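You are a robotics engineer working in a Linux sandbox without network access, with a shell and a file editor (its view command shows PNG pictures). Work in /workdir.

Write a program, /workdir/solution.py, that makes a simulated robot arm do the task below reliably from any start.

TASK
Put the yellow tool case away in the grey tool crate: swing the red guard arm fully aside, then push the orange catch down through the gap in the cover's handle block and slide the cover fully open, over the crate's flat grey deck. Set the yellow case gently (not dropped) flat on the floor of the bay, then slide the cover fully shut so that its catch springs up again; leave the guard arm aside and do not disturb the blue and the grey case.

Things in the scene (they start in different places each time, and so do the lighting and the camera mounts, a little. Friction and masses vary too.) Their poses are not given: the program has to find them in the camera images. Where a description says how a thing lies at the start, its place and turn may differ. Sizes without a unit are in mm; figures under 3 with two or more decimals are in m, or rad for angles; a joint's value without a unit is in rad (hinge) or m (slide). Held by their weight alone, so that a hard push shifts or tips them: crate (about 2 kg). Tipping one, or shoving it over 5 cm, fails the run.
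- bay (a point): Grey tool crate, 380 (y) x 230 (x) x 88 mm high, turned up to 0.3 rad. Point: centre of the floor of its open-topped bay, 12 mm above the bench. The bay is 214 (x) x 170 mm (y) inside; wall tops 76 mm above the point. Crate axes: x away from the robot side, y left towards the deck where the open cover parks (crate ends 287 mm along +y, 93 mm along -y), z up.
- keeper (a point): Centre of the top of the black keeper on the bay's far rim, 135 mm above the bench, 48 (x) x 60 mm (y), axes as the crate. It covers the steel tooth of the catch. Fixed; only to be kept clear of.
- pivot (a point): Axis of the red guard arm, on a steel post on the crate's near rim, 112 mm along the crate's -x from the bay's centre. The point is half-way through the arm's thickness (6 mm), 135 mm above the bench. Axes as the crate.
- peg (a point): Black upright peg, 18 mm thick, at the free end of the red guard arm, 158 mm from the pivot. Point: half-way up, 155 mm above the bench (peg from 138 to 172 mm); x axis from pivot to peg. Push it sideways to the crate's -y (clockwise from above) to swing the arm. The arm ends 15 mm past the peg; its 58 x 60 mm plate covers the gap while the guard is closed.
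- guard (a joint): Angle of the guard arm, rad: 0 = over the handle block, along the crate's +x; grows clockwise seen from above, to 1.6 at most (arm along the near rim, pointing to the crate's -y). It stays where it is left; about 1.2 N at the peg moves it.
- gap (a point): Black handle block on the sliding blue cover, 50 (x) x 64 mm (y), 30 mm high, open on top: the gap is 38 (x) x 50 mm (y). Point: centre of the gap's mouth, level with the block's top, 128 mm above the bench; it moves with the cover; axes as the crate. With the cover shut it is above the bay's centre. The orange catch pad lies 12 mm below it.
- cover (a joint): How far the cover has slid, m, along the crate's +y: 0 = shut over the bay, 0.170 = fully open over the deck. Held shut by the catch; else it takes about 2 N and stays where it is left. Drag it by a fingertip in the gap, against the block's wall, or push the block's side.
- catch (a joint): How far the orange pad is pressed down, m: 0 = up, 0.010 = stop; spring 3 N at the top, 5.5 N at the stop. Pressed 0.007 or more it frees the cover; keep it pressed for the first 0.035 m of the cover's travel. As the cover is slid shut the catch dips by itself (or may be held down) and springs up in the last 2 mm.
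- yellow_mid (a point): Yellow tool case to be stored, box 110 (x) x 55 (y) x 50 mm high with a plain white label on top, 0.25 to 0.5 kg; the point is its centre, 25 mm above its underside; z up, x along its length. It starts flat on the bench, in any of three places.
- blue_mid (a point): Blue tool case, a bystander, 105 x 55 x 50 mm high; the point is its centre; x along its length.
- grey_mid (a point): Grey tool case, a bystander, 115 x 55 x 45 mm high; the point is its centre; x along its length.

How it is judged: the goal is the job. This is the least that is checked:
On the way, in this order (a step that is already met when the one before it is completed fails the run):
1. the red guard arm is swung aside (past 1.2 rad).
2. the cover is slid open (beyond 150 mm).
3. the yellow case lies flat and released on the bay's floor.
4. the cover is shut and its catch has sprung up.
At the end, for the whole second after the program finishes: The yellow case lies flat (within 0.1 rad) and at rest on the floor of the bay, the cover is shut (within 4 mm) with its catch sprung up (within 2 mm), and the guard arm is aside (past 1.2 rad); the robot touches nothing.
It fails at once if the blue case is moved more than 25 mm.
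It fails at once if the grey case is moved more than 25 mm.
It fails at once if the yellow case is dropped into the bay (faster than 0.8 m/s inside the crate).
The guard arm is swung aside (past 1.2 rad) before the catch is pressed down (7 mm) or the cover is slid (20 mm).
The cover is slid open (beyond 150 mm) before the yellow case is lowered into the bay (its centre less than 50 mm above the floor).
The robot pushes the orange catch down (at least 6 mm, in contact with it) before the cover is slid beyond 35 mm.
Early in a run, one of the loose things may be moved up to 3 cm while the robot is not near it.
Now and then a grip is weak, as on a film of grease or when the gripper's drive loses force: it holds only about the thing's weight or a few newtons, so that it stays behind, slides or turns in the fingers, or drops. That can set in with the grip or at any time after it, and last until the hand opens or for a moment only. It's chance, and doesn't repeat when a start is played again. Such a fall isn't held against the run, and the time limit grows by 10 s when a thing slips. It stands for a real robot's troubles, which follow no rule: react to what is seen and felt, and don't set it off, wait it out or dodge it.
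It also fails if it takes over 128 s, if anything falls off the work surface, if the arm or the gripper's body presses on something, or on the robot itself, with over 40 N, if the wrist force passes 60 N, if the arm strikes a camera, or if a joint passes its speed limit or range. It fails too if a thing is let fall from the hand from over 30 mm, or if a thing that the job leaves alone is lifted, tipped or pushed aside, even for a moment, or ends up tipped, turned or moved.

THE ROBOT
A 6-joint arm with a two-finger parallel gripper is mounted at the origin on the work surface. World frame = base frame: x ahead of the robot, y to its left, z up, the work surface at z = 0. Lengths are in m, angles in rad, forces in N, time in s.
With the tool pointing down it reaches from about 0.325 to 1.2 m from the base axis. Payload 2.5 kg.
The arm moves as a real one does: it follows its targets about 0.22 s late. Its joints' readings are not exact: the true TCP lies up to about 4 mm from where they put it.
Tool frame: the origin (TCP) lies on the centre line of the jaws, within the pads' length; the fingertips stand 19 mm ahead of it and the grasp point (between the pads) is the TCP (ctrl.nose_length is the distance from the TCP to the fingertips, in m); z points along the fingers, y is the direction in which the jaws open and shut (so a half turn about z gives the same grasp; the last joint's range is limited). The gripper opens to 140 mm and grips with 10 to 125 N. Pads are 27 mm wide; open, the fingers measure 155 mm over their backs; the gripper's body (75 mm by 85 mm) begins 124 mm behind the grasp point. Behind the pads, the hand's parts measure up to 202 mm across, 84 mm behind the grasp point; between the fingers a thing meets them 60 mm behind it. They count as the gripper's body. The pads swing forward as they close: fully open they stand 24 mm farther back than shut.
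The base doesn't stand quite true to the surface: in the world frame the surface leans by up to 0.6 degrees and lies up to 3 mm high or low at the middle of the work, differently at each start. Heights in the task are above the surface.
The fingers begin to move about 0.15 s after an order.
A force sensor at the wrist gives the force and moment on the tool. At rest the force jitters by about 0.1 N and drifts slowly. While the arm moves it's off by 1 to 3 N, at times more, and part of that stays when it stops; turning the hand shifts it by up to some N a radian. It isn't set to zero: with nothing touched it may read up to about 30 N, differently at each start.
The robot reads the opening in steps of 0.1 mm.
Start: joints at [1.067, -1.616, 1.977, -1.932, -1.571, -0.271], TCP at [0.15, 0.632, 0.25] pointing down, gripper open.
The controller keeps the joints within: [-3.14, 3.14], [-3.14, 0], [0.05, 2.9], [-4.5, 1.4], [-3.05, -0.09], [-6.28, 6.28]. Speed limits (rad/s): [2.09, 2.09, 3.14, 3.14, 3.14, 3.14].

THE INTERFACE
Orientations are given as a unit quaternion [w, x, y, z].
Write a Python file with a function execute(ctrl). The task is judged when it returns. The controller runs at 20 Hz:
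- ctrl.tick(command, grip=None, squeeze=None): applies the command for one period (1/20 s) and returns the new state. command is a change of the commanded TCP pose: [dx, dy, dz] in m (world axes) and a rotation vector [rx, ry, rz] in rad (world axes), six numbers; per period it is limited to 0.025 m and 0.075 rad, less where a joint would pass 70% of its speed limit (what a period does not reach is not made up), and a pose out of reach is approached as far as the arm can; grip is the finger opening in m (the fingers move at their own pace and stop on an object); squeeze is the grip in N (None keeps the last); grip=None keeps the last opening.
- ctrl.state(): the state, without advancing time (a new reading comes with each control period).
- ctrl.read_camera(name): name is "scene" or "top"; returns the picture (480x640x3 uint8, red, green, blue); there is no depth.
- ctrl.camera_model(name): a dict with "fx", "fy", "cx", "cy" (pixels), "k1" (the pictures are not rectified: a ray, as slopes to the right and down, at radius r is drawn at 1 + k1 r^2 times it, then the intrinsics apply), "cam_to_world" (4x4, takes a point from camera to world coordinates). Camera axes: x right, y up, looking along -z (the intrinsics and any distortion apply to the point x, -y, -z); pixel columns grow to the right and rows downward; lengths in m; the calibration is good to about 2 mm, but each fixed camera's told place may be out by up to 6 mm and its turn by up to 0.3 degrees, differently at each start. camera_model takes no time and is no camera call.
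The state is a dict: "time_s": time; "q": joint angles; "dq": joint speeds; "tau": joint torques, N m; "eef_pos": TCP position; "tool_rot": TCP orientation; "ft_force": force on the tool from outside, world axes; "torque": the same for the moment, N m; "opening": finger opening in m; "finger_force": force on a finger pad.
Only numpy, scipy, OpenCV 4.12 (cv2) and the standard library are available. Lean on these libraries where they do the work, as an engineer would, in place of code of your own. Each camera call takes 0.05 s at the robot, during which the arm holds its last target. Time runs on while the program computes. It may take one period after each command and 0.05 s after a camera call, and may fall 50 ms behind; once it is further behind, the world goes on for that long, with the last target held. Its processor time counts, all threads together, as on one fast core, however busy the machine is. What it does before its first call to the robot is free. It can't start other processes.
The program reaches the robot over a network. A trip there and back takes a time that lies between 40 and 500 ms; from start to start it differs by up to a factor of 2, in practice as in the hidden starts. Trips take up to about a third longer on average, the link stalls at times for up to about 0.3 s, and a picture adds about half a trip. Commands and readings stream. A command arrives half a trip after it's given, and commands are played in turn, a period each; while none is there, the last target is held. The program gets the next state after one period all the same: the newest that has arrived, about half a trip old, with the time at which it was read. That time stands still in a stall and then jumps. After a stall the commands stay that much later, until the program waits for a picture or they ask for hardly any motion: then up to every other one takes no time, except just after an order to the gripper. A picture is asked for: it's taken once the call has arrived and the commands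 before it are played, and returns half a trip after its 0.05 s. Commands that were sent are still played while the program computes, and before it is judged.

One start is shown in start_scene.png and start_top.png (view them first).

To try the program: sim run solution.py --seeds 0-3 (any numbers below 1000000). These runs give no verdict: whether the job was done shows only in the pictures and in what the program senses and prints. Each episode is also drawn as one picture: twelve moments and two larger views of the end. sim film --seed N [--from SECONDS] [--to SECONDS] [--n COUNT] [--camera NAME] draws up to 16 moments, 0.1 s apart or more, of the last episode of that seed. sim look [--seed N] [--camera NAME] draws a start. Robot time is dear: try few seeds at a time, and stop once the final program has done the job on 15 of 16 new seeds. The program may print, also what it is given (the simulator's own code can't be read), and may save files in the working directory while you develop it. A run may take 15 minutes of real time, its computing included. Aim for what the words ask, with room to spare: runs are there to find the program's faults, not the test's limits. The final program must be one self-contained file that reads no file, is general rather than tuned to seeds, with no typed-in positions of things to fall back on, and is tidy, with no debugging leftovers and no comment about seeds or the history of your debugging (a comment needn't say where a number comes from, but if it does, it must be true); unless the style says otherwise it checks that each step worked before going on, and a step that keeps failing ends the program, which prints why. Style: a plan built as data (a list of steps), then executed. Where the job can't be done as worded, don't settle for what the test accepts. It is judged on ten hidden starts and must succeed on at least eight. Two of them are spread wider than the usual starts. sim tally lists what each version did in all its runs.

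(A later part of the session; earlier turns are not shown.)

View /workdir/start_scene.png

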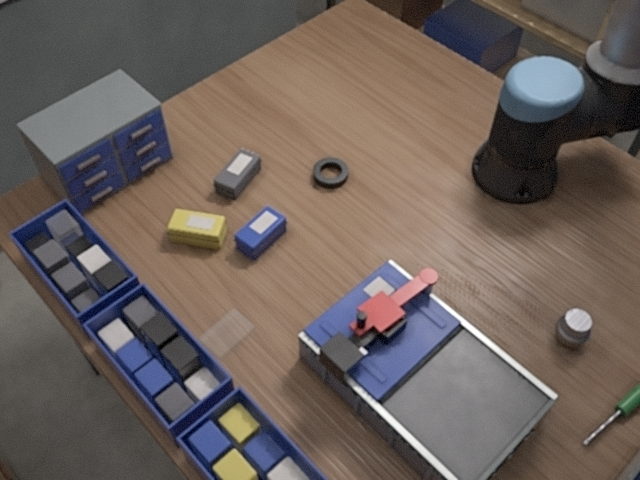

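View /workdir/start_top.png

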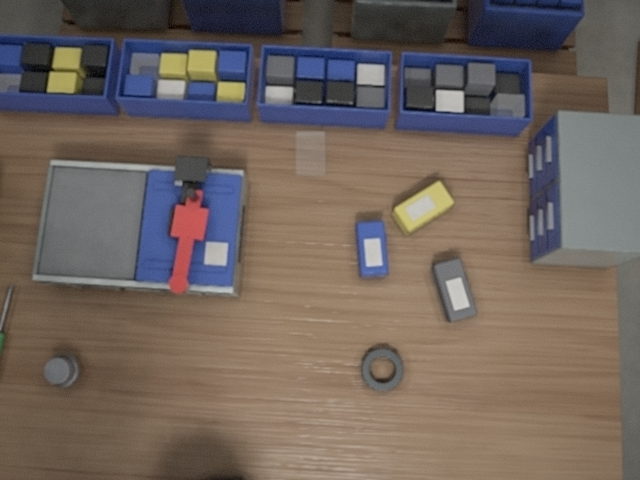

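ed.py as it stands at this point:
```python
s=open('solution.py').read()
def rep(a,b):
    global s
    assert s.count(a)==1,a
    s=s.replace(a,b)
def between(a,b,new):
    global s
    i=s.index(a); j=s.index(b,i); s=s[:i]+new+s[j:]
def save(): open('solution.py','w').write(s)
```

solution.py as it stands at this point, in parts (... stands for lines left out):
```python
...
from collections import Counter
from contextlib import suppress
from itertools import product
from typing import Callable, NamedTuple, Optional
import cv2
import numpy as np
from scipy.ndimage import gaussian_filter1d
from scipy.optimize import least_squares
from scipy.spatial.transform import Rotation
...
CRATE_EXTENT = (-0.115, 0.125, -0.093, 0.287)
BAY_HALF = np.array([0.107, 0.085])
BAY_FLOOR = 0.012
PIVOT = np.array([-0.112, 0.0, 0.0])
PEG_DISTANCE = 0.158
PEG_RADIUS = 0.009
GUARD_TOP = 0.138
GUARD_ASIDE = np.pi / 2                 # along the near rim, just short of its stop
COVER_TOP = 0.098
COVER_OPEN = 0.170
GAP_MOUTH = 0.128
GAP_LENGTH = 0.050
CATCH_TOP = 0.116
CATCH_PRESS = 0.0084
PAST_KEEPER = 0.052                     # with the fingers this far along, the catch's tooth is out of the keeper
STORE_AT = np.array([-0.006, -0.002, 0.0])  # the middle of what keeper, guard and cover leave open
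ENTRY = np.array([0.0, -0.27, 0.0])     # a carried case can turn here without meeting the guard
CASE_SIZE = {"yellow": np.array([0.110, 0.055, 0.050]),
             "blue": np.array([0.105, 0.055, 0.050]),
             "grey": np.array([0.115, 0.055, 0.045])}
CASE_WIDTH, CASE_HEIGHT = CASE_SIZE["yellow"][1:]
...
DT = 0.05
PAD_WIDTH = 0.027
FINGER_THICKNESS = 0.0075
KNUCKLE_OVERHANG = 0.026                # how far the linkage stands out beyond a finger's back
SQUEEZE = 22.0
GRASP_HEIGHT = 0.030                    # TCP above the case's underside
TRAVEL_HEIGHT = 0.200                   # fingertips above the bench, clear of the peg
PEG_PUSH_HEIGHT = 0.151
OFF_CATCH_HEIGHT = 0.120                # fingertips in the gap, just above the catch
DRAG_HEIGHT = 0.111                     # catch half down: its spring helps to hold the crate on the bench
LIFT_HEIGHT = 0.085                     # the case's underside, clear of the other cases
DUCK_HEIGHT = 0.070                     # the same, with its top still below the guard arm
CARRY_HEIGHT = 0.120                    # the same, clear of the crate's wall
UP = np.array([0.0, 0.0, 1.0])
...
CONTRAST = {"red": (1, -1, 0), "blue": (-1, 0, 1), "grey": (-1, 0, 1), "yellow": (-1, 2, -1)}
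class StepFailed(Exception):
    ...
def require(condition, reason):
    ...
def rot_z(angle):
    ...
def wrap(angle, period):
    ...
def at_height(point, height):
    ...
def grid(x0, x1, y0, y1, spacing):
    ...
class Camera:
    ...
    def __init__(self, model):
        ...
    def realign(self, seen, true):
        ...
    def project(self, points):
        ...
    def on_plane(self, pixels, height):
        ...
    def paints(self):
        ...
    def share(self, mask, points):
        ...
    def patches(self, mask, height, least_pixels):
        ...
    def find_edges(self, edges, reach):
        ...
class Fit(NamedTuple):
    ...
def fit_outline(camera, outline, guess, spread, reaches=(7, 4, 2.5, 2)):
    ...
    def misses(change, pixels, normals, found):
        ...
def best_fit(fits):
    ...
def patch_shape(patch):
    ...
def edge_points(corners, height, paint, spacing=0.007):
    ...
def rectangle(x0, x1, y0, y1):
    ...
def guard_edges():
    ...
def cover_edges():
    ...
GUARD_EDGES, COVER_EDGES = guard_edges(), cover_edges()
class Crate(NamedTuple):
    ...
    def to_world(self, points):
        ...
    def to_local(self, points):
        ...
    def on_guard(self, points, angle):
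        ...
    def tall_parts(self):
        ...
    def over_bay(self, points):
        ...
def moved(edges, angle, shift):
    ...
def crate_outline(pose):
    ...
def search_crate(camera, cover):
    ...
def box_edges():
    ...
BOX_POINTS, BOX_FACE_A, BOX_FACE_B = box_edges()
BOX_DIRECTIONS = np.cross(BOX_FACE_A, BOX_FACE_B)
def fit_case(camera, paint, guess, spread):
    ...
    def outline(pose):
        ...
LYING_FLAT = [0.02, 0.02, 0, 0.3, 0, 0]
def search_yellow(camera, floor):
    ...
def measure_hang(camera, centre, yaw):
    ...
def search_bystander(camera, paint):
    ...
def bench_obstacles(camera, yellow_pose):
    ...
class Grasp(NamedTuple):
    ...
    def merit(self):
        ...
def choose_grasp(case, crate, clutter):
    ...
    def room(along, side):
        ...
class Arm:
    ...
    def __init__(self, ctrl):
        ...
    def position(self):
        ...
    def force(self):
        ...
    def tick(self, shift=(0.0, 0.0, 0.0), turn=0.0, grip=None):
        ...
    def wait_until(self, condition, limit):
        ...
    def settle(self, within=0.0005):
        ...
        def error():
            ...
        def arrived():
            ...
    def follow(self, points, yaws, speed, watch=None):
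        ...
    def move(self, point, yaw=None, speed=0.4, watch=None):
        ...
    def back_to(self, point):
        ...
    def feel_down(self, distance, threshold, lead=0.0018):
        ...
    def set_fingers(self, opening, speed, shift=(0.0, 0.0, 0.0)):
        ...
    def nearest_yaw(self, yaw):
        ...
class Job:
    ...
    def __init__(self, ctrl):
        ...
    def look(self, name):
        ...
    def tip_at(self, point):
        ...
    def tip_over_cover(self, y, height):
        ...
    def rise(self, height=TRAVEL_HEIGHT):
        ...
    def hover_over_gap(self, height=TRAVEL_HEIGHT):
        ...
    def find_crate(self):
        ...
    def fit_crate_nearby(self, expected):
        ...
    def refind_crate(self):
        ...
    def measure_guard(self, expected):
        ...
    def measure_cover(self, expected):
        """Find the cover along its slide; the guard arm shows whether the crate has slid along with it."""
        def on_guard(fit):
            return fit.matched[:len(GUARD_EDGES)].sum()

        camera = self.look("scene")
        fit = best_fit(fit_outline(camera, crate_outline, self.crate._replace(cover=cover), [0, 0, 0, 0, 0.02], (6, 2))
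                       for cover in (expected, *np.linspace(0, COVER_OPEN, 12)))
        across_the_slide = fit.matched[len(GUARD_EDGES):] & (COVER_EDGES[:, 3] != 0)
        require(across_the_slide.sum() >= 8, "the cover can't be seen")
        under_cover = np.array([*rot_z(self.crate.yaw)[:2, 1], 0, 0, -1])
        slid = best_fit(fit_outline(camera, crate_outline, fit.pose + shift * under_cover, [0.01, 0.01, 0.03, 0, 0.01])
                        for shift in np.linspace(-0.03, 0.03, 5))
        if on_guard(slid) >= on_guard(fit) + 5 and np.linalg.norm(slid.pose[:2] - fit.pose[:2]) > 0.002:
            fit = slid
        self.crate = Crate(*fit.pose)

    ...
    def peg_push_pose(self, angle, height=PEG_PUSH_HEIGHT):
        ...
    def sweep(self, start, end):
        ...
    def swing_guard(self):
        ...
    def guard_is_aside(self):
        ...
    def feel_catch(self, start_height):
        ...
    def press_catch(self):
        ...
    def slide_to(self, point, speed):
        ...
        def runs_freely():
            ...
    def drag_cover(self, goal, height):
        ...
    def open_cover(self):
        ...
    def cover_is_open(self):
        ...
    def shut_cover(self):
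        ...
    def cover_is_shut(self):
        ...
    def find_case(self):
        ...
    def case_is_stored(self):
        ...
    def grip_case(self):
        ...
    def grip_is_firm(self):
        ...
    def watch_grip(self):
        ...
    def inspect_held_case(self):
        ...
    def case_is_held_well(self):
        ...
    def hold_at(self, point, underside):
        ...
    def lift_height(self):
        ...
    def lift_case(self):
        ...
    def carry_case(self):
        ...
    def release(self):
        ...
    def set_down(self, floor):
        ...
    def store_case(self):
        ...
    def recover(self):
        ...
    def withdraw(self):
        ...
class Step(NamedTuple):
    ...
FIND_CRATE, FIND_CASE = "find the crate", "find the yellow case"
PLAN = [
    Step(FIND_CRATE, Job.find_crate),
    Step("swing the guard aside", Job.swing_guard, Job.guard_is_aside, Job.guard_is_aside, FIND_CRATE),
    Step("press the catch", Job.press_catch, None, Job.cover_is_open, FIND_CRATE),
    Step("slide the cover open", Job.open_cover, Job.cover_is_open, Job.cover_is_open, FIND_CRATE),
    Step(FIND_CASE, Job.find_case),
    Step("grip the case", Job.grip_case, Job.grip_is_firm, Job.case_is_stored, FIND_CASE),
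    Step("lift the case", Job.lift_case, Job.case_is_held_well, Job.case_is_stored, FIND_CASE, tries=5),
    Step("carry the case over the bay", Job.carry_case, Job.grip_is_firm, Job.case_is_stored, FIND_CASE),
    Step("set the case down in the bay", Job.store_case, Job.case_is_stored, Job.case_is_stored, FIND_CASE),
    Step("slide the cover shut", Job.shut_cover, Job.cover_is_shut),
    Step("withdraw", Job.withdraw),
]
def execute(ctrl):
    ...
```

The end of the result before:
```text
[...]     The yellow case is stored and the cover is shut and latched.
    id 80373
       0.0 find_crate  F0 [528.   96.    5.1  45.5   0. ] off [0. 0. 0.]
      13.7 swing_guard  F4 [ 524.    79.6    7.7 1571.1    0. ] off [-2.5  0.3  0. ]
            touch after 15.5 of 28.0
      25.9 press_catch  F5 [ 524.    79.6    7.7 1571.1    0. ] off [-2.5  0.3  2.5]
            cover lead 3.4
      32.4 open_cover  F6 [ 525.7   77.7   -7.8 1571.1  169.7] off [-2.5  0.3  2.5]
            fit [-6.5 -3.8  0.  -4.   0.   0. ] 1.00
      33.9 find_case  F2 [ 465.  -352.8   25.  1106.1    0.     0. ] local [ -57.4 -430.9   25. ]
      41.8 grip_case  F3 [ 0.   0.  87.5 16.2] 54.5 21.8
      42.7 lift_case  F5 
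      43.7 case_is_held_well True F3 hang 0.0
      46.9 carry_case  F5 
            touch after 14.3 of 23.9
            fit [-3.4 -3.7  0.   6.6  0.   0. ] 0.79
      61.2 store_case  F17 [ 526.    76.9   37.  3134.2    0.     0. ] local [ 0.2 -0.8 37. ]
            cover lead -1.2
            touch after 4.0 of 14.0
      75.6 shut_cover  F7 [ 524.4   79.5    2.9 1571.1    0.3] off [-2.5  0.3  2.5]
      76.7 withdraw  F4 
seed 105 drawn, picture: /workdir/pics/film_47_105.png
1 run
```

```bash
cd /workdir; python3 - <<'E'
from ed import *
rep('np.linalg.norm(slid.pose[:2] - fit.pose[:2]) > 0.002','abs(slid.pose[4] - fit.pose[4]) > 0.003')
save()
E
sim run solution.py --seeds 3000-3007 | sed 's/(forces smoothed.*limit)//'
```

```text
seed 3000: ran (82.48 s, 2.4 s of it while the program computed)
  peaks : {'wrist_N': 18.66, 'joint_speed': 0.6}
  printed:
    The yellow case is stored and the cover is shut and latched.
seed 3001: ran (78.75 s, 2.28 s of it while the program computed)
  peaks : {'wrist_N': 16.6, 'joint_speed': 0.58}
  printed:
    The yellow case is stored and the cover is shut and latched.
seed 3002: ran (80.5 s, 2.28 s of it while the program computed)
  peaks : {'wrist_N': 21.91, 'joint_speed': 0.62}
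  printed:
    The yellow case is stored and the cover is shut and latched.
seed 3003: ran (75.23 s, 2.28 s of it while the program computed)
  peaks : {'wrist_N': 16.72, 'joint_speed': 0.66}
  printed:
    The yellow case is stored and the cover is shut and latched.
seed 3004: ran (73.87 s, 2.23 s of it while the program computed)
  peaks : {'wrist_N': 19.95, 'joint_speed': 0.62}
  printed:
    The yellow case is stored and the cover is shut and latched.
seed 3005: ran (107.05 s, 3.08 s of it while the program computed)
  peaks : {'wrist_N': 12.33, 'joint_speed': 0.63}
  printed:
    Could not lift the case (try 1 of 5): the case slipped out of the hand.
    Could not carry the case over the bay (try 1 of 3): the case slipped out of the hand.
    The yellow case is stored and the cover is shut and latched.
seed 3006: ran (79.73 s, 2.02 s of it while the program computed)
  peaks : {'wrist_N': 20.32, 'joint_speed': 0.58}
  printed:
    The yellow case is stored and the cover is shut and latched.
seed 3007: ran (75.11 s, 2.28 s of it while the program computed)
  peaks : {'wrist_N': 15.71, 'joint_speed': 0.62}
  printed:
    The yellow case is stored and the cover is shut and latched.
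seed 3000 drawn, picture: /workdir/pics/film_55_3000.png
seed 3001 drawn, picture: /workdir/pics/film_55_3001.png
seed 3002 drawn, picture: /workdir/pics/film_55_3002.png
seed 3003 drawn, picture: /workdir/pics/film_55_3003.png
seed 3004 drawn, picture: /workdir/pics/film_55_3004.png
seed 3005 drawn, picture: /workdir/pics/film_55_3005.png
seed 3006 drawn, picture: /workdir/pics/film_55_3006.png
seed 3007 drawn, picture: /workdir/pics/film_55_3007.png
8 run
```

```bash
cd /workdir; sim run solution.py --seeds 3008-3015 | sed 's/(forces smoothed.*limit)//' | grep -v drawn; python3 - <<'E'
import cv2,glob,numpy as np
T=[]
for s in range(3000,3016):
    im=cv2.imread(glob.glob(f'pics/film_*_{s}.png')[0])
    fr=lambda k:im[k//4*225:k//4*225+225,k%4*300:k%4*300+300]
    T.append(np.hstack([np.vstack([fr(0),fr(9)]),im[675:,660:1140]]))
for j in (0,1): cv2.imwrite(f'pics/end{j}.png',np.vstack([np.hstack(T[j*8+i:j*8+i+2]) for i in range(0,8,2)]))
E
```

View /workdir/pics/end0.png

View /workdir/pics/end1.png

```text
seed 3008: ran (75.56 s, 2.22 s of it while the program computed)
  peaks : {'wrist_N': 14.25, 'joint_speed': 0.63}
  printed:
    The yellow case is stored and the cover is shut and latched.
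seed 3009: ran (79.33 s, 2.32 s of it while the program computed)
  peaks : {'wrist_N': 20.94, 'joint_speed': 0.6}
  printed:
    The yellow case is stored and the cover is shut and latched.
seed 3010: ran (79.13 s, 2.51 s of it while the program computed)
  peaks : {'wrist_N': 17.64, 'joint_speed': 0.64}
  printed:
    The yellow case is stored and the cover is shut and latched.
seed 3011: ran (81.13 s, 2.23 s of it while the program computed)
  peaks : {'wrist_N': 18.85, 'joint_speed': 0.61}
  printed:
    The yellow case is stored and the cover is shut and latched.
seed 3012: ran (84.91 s, 2.34 s of it while the program computed)
  peaks : {'wrist_N': 20.21, 'joint_speed': 0.6}
  printed:
    The yellow case is stored and the cover is shut and latched.
seed 3013: ran (74.33 s, 2.37 s of it while the program computed)
  peaks : {'wrist_N': 18.87, 'joint_speed': 0.62}
  printed:
    The yellow case is stored and the cover is shut and latched.
seed 3014: ran (88.48 s, 2.37 s of it while the program computed)
  peaks : {'wrist_N': 19.61, 'joint_speed': 0.56}
  printed:
    The yellow case is stored and the cover is shut and latched.
seed 3015: ran (70.91 s, 2.27 s of it while the program computed)
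  peaks : {'wrist_N': 18.36, 'joint_speed': 0.56}
  printed:
    The yellow case is stored and the cover is shut and latched.
8 run
```

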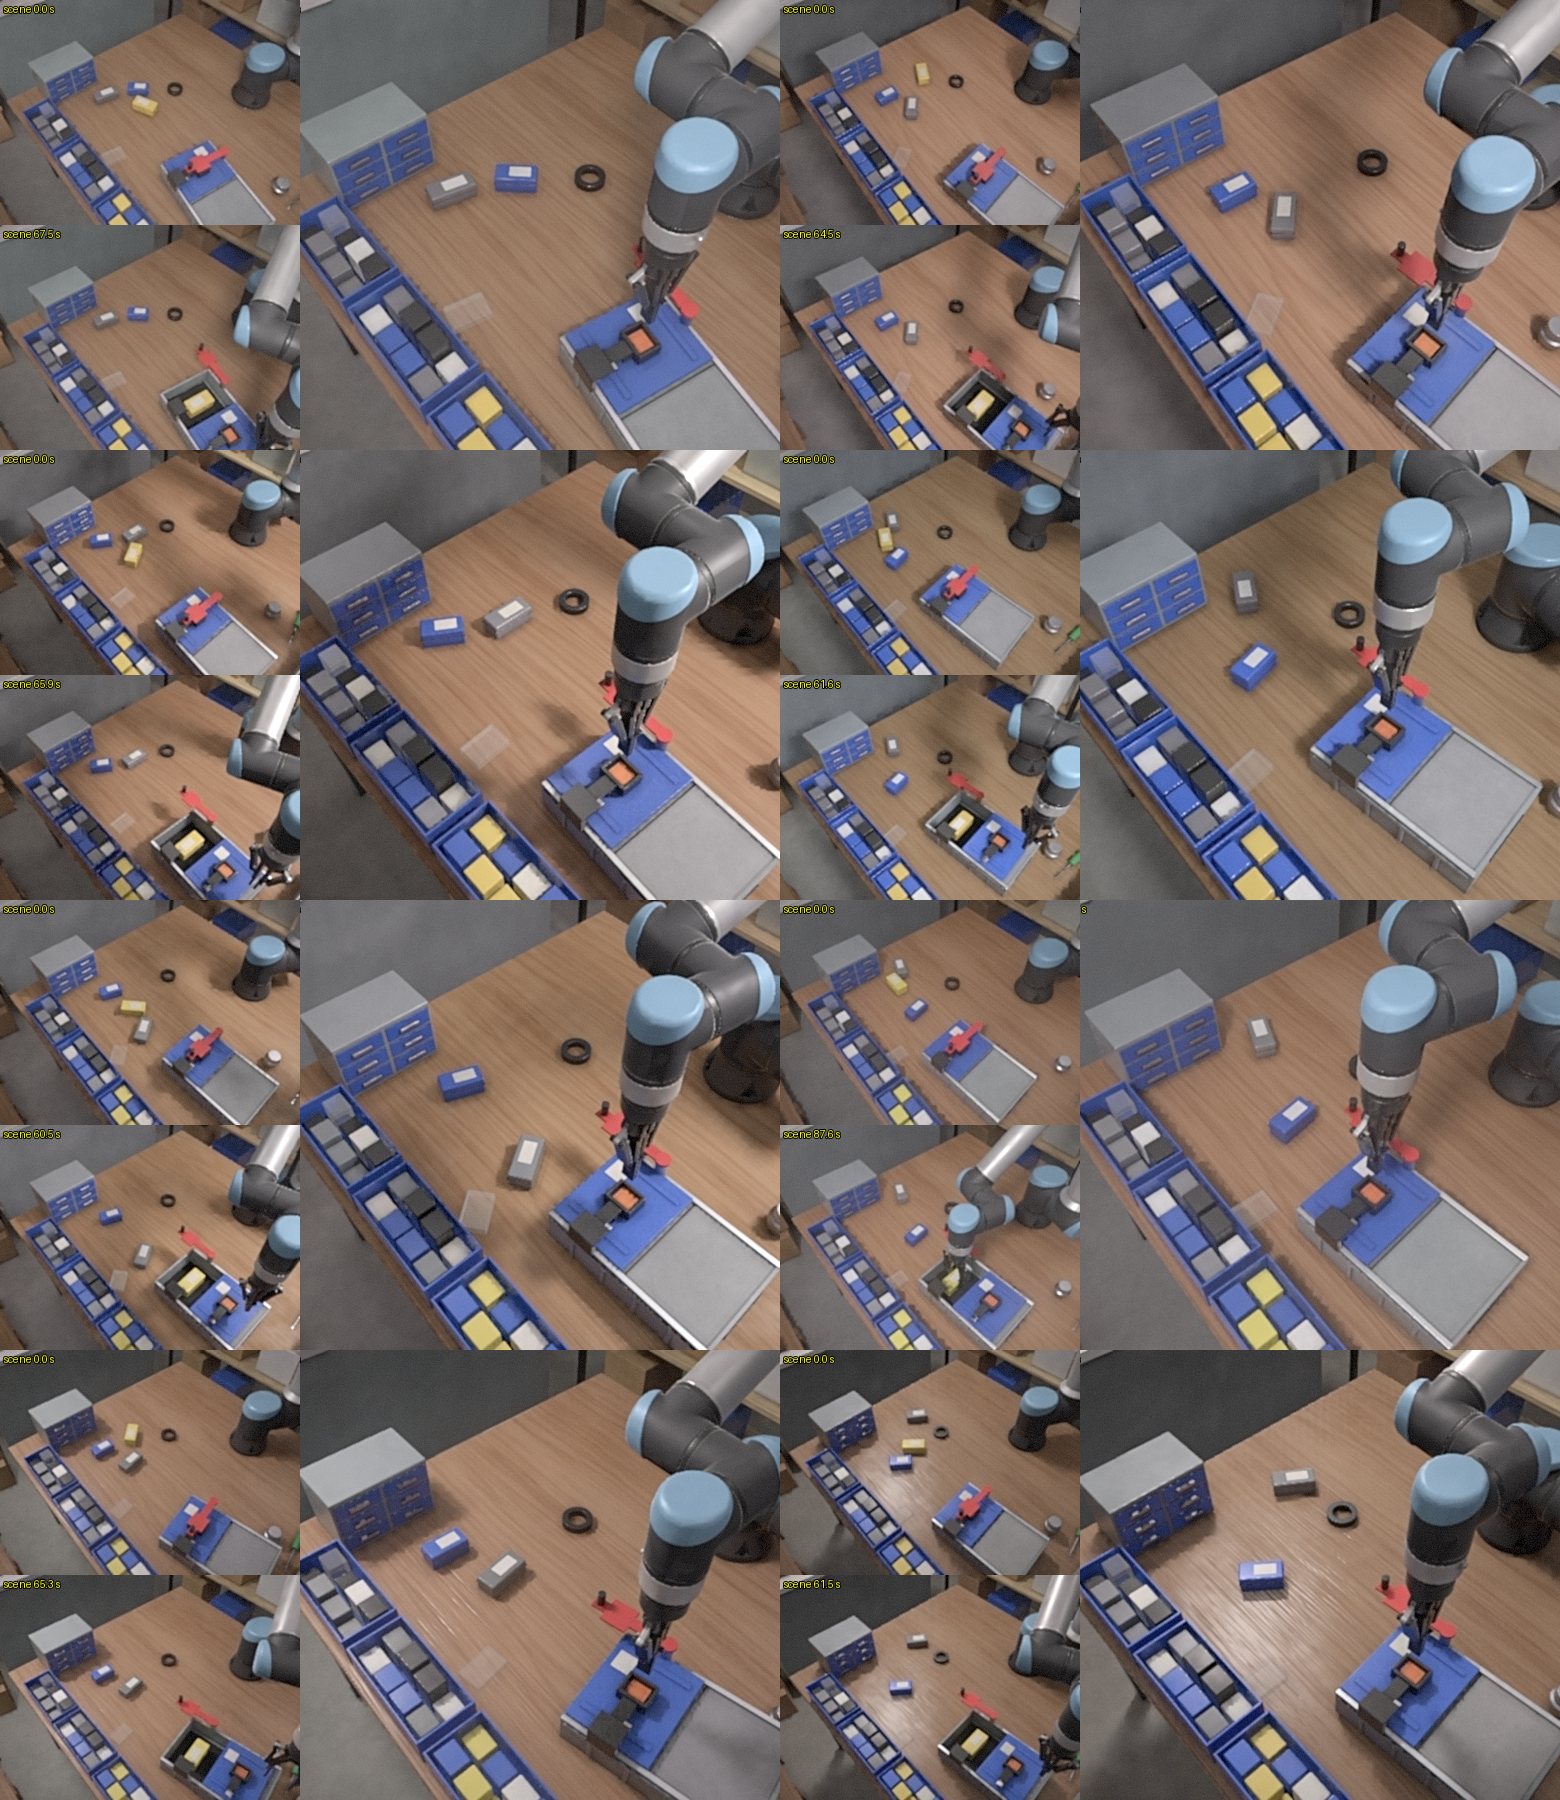

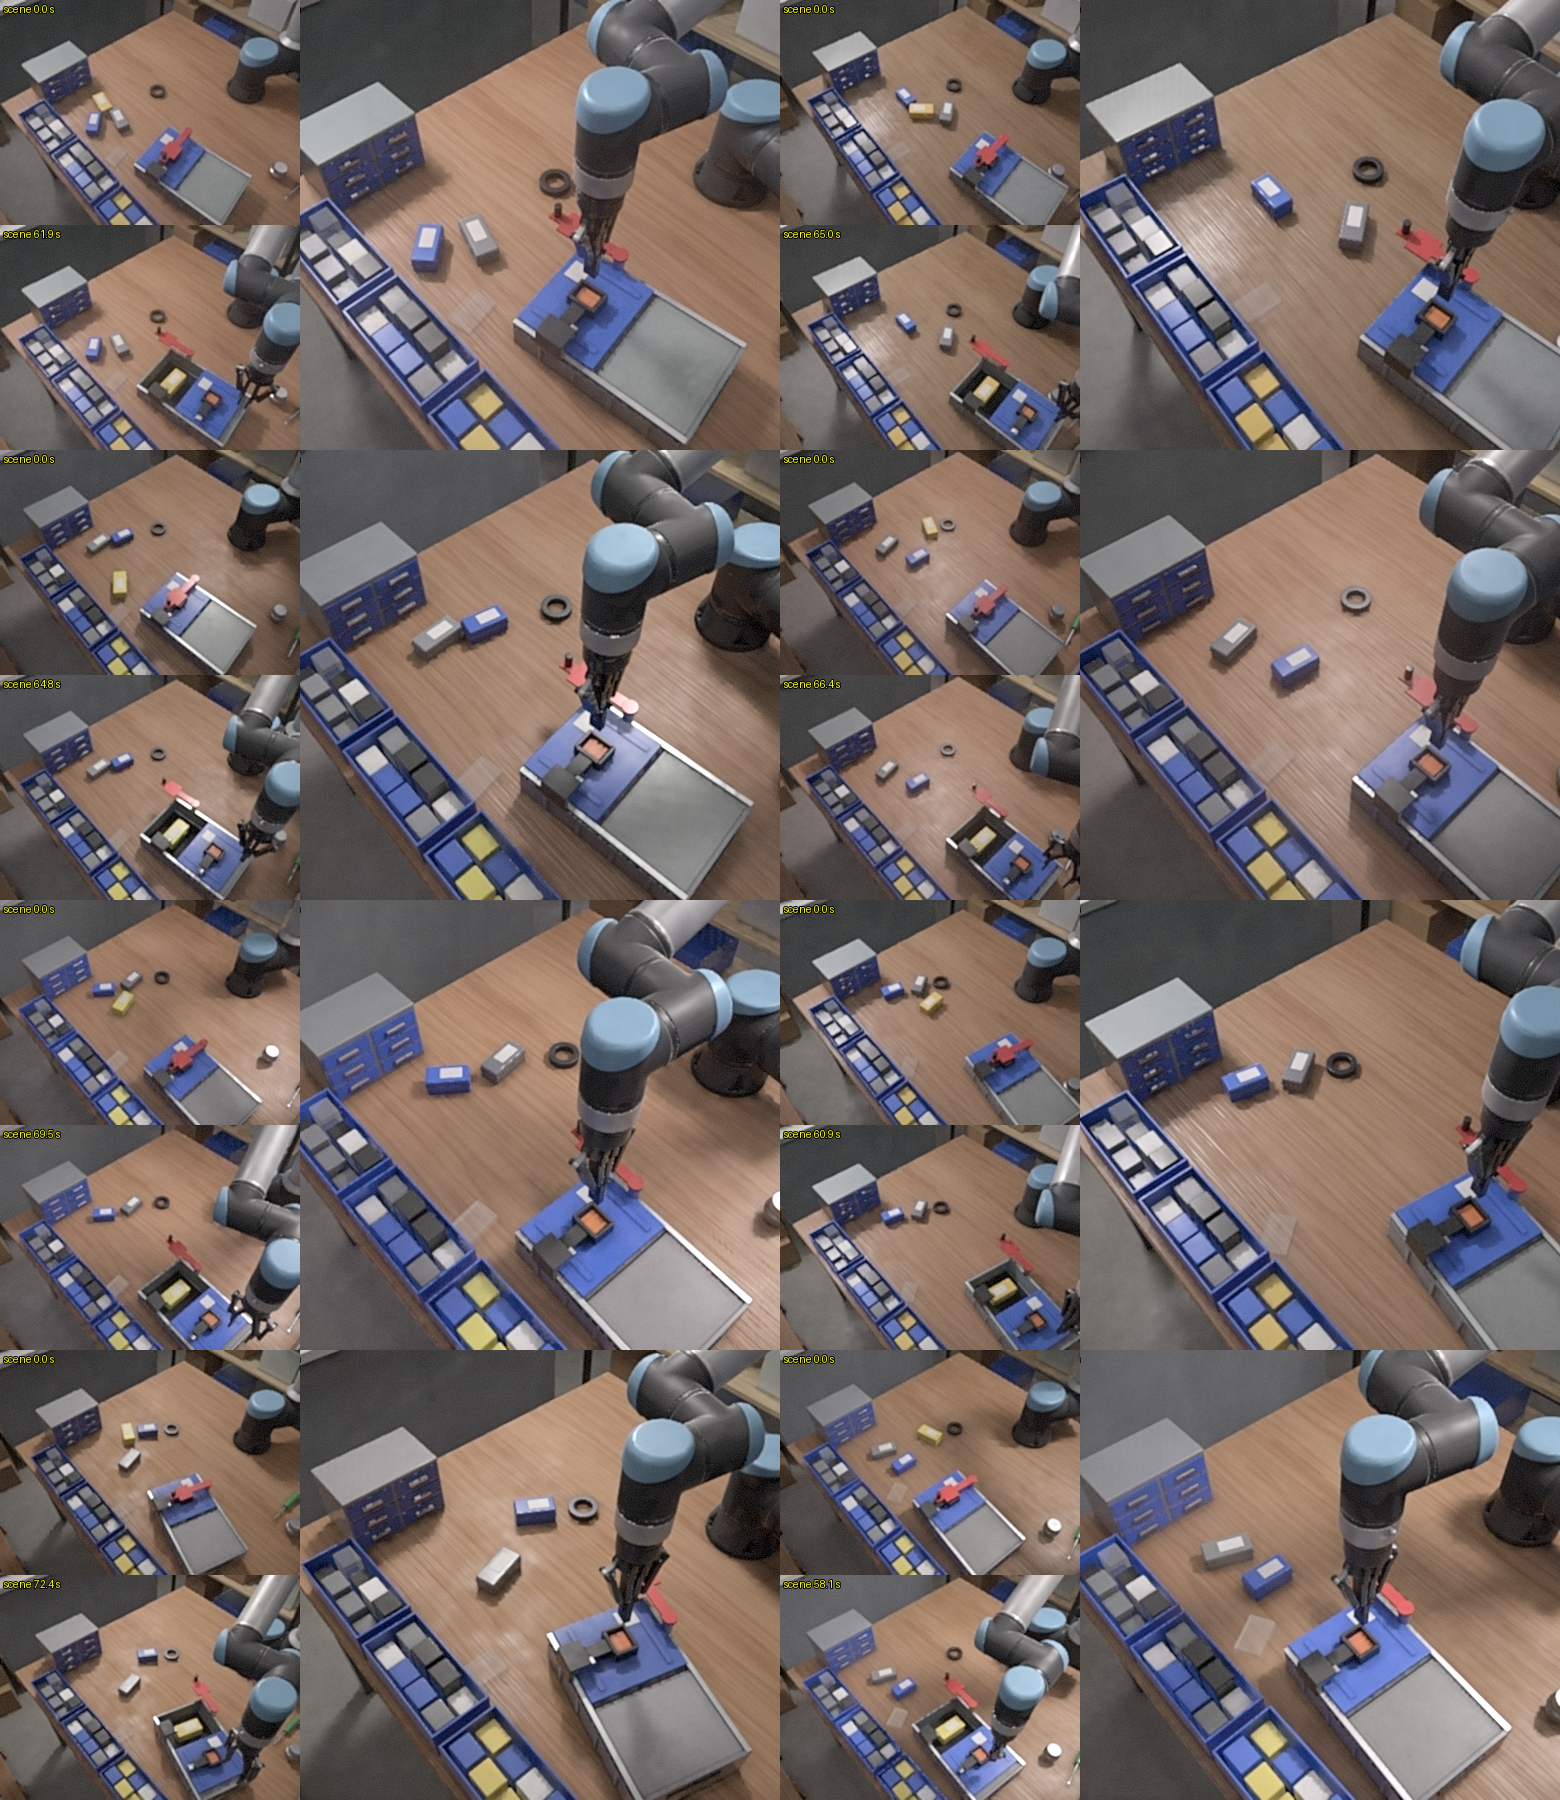

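```bash
cd /workdir; sim film --seed 3005 --from 47 --to 92 --n 16 --camera scene; cp $(ls -t pics/part_*3005.png | head -1) pics/a.png; python3 - <<'E'
import cv2,glob,numpy as np
for f in sorted(glob.glob('pics/film_*_[23]0??.png')):
    im=cv2.imread(f)[675:]; o=[]
    for r in (im[370:440,420:560],im[50:110,850:950]):
        h=cv2.cvtColor(cv2.GaussianBlur(r,(3,3),0).astype(np.float32)/255,cv2.COLOR_BGR2HSV)[...,0]; o+=np.percentile(h,[50,90]).round().tolist()
    print(f[-8:-4],o,end='; ')
E
echo; sim tally | tail -8; python3 -m pyflakes solution.py 2>&1 | head; grep -n -i "seed\|open(" solution.py
```

View /workdir/pics/a.png

```text
picture: /workdir/pics/part_8_3005.png
2000 [29.0, 30.0, 24.0, 220.0]; 2001 [31.0, 31.0, 26.0, 270.0]; 2002 [29.0, 30.0, 26.0, 26.0]; 2003 [28.0, 29.0, 26.0, 27.0]; 2004 [26.0, 27.0, 24.0, 25.0]; 2005 [25.0, 26.0, 23.0, 23.0]; 2006 [30.0, 31.0, 27.0, 28.0]; 2007 [28.0, 29.0, 26.0, 26.0]; 2007 [28.0, 29.0, 26.0, 26.0]; 2007 [28.0, 29.0, 26.0, 26.0]; 3000 [28.0, 29.0, 26.0, 150.0]; 3001 [27.0, 28.0, 23.0, 24.0]; 3002 [28.0, 29.0, 25.0, 26.0]; 3003 [32.0, 32.0, 29.0, 30.0]; 3004 [29.0, 29.0, 27.0, 27.0]; 3005 [28.0, 29.0, 24.0, 26.0]; 3006 [27.0, 28.0, 24.0, 25.0]; 3007 [29.0, 30.0, 25.0, 26.0]; 3008 [27.0, 28.0, 24.0, 25.0]; 3009 [30.0, 31.0, 26.0, 27.0]; 3010 [26.0, 26.0, 24.0, 25.0]; 3011 [27.0, 28.0, 22.0, 23.0]; 3012 [27.0, 28.0, 24.0, 25.0]; 3013 [27.0, 29.0, 24.0, 26.0]; 3014 [29.0, 30.0, 26.0, 26.0]; 3015 [29.0, 29.0, 26.0, 207.0]; 
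version 5, devrun.py: 4 runs, on seeds 4-7; peak wrist force 16 N, highest fall 94 mm, largest shift of a thing to be left alone 0 mm
version 6, devrun.py: 8 runs, on seeds 100-107; peak wrist force 21 N, highest fall 0 mm, largest shift of a thing to be left alone 0 mm
version 7, devrun.py: 3 runs, on seeds 100,105-106; peak wrist force 20 N, highest fall 0 mm, largest shift of a thing to be left alone 0 mm
version 8, devrun.py: 1 runs, on seeds 0; peak wrist force 21 N, highest fall 0 mm, largest shift of a thing to be left alone 0 mm
version 9, solution.py: 8 runs, on seeds 2000-2007; peak wrist force 24 N, highest fall 0 mm, largest shift of a thing to be left alone 0 mm
version 10, devrun.py: 1 runs, on seeds 2007; peak wrist force 16 N, highest fall 0 mm, largest shift of a thing to be left alone 0 mm
version 11, devrun.py: 2 runs, on seeds 105,2007; peak wrist force 16 N, highest fall 0 mm, largest shift of a thing to be left alone 0 mm
version 12, solution.py as it stands: 16 runs, on seeds 3000-3015; peak wrist force 22 N, highest fall 44 mm, largest shift of a thing to be left alone 1 mm
726:    def cover_is_open(self):
```

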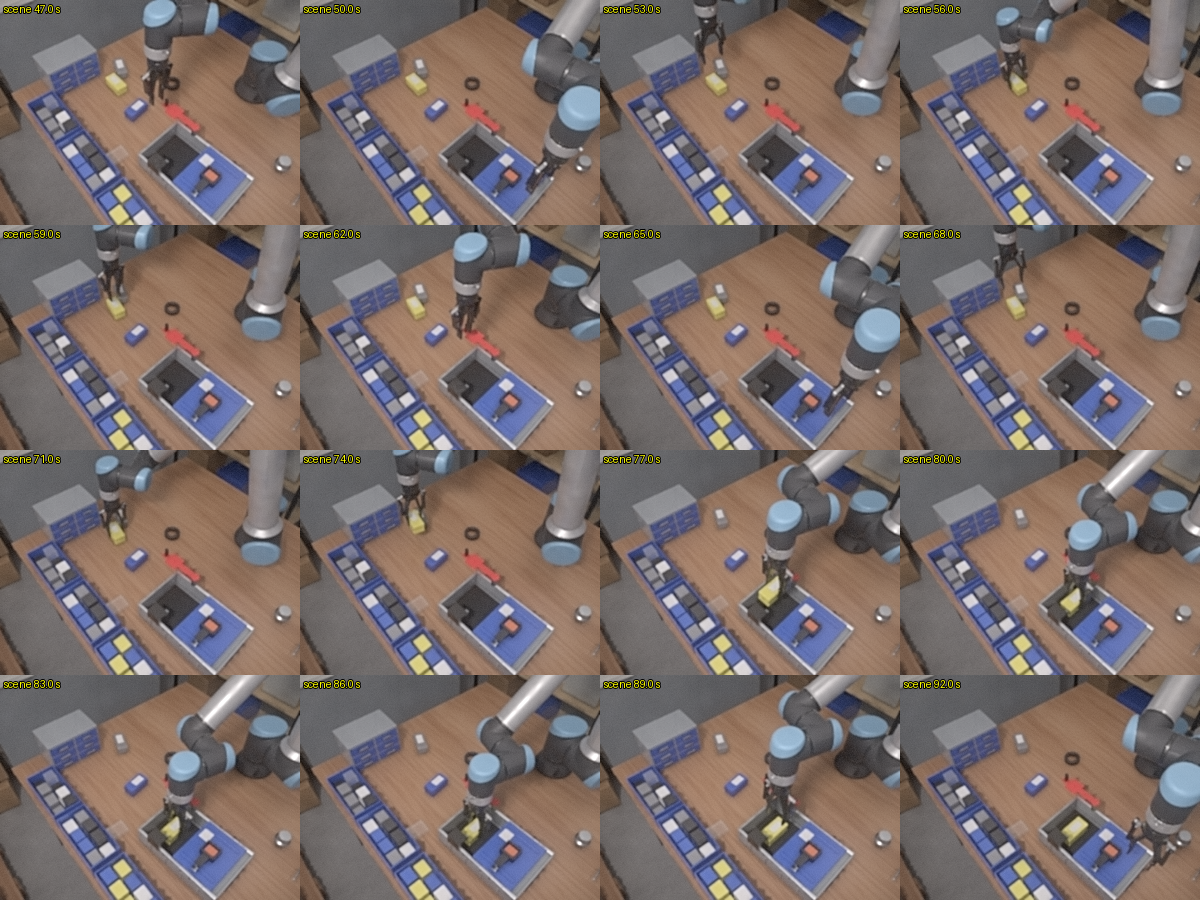

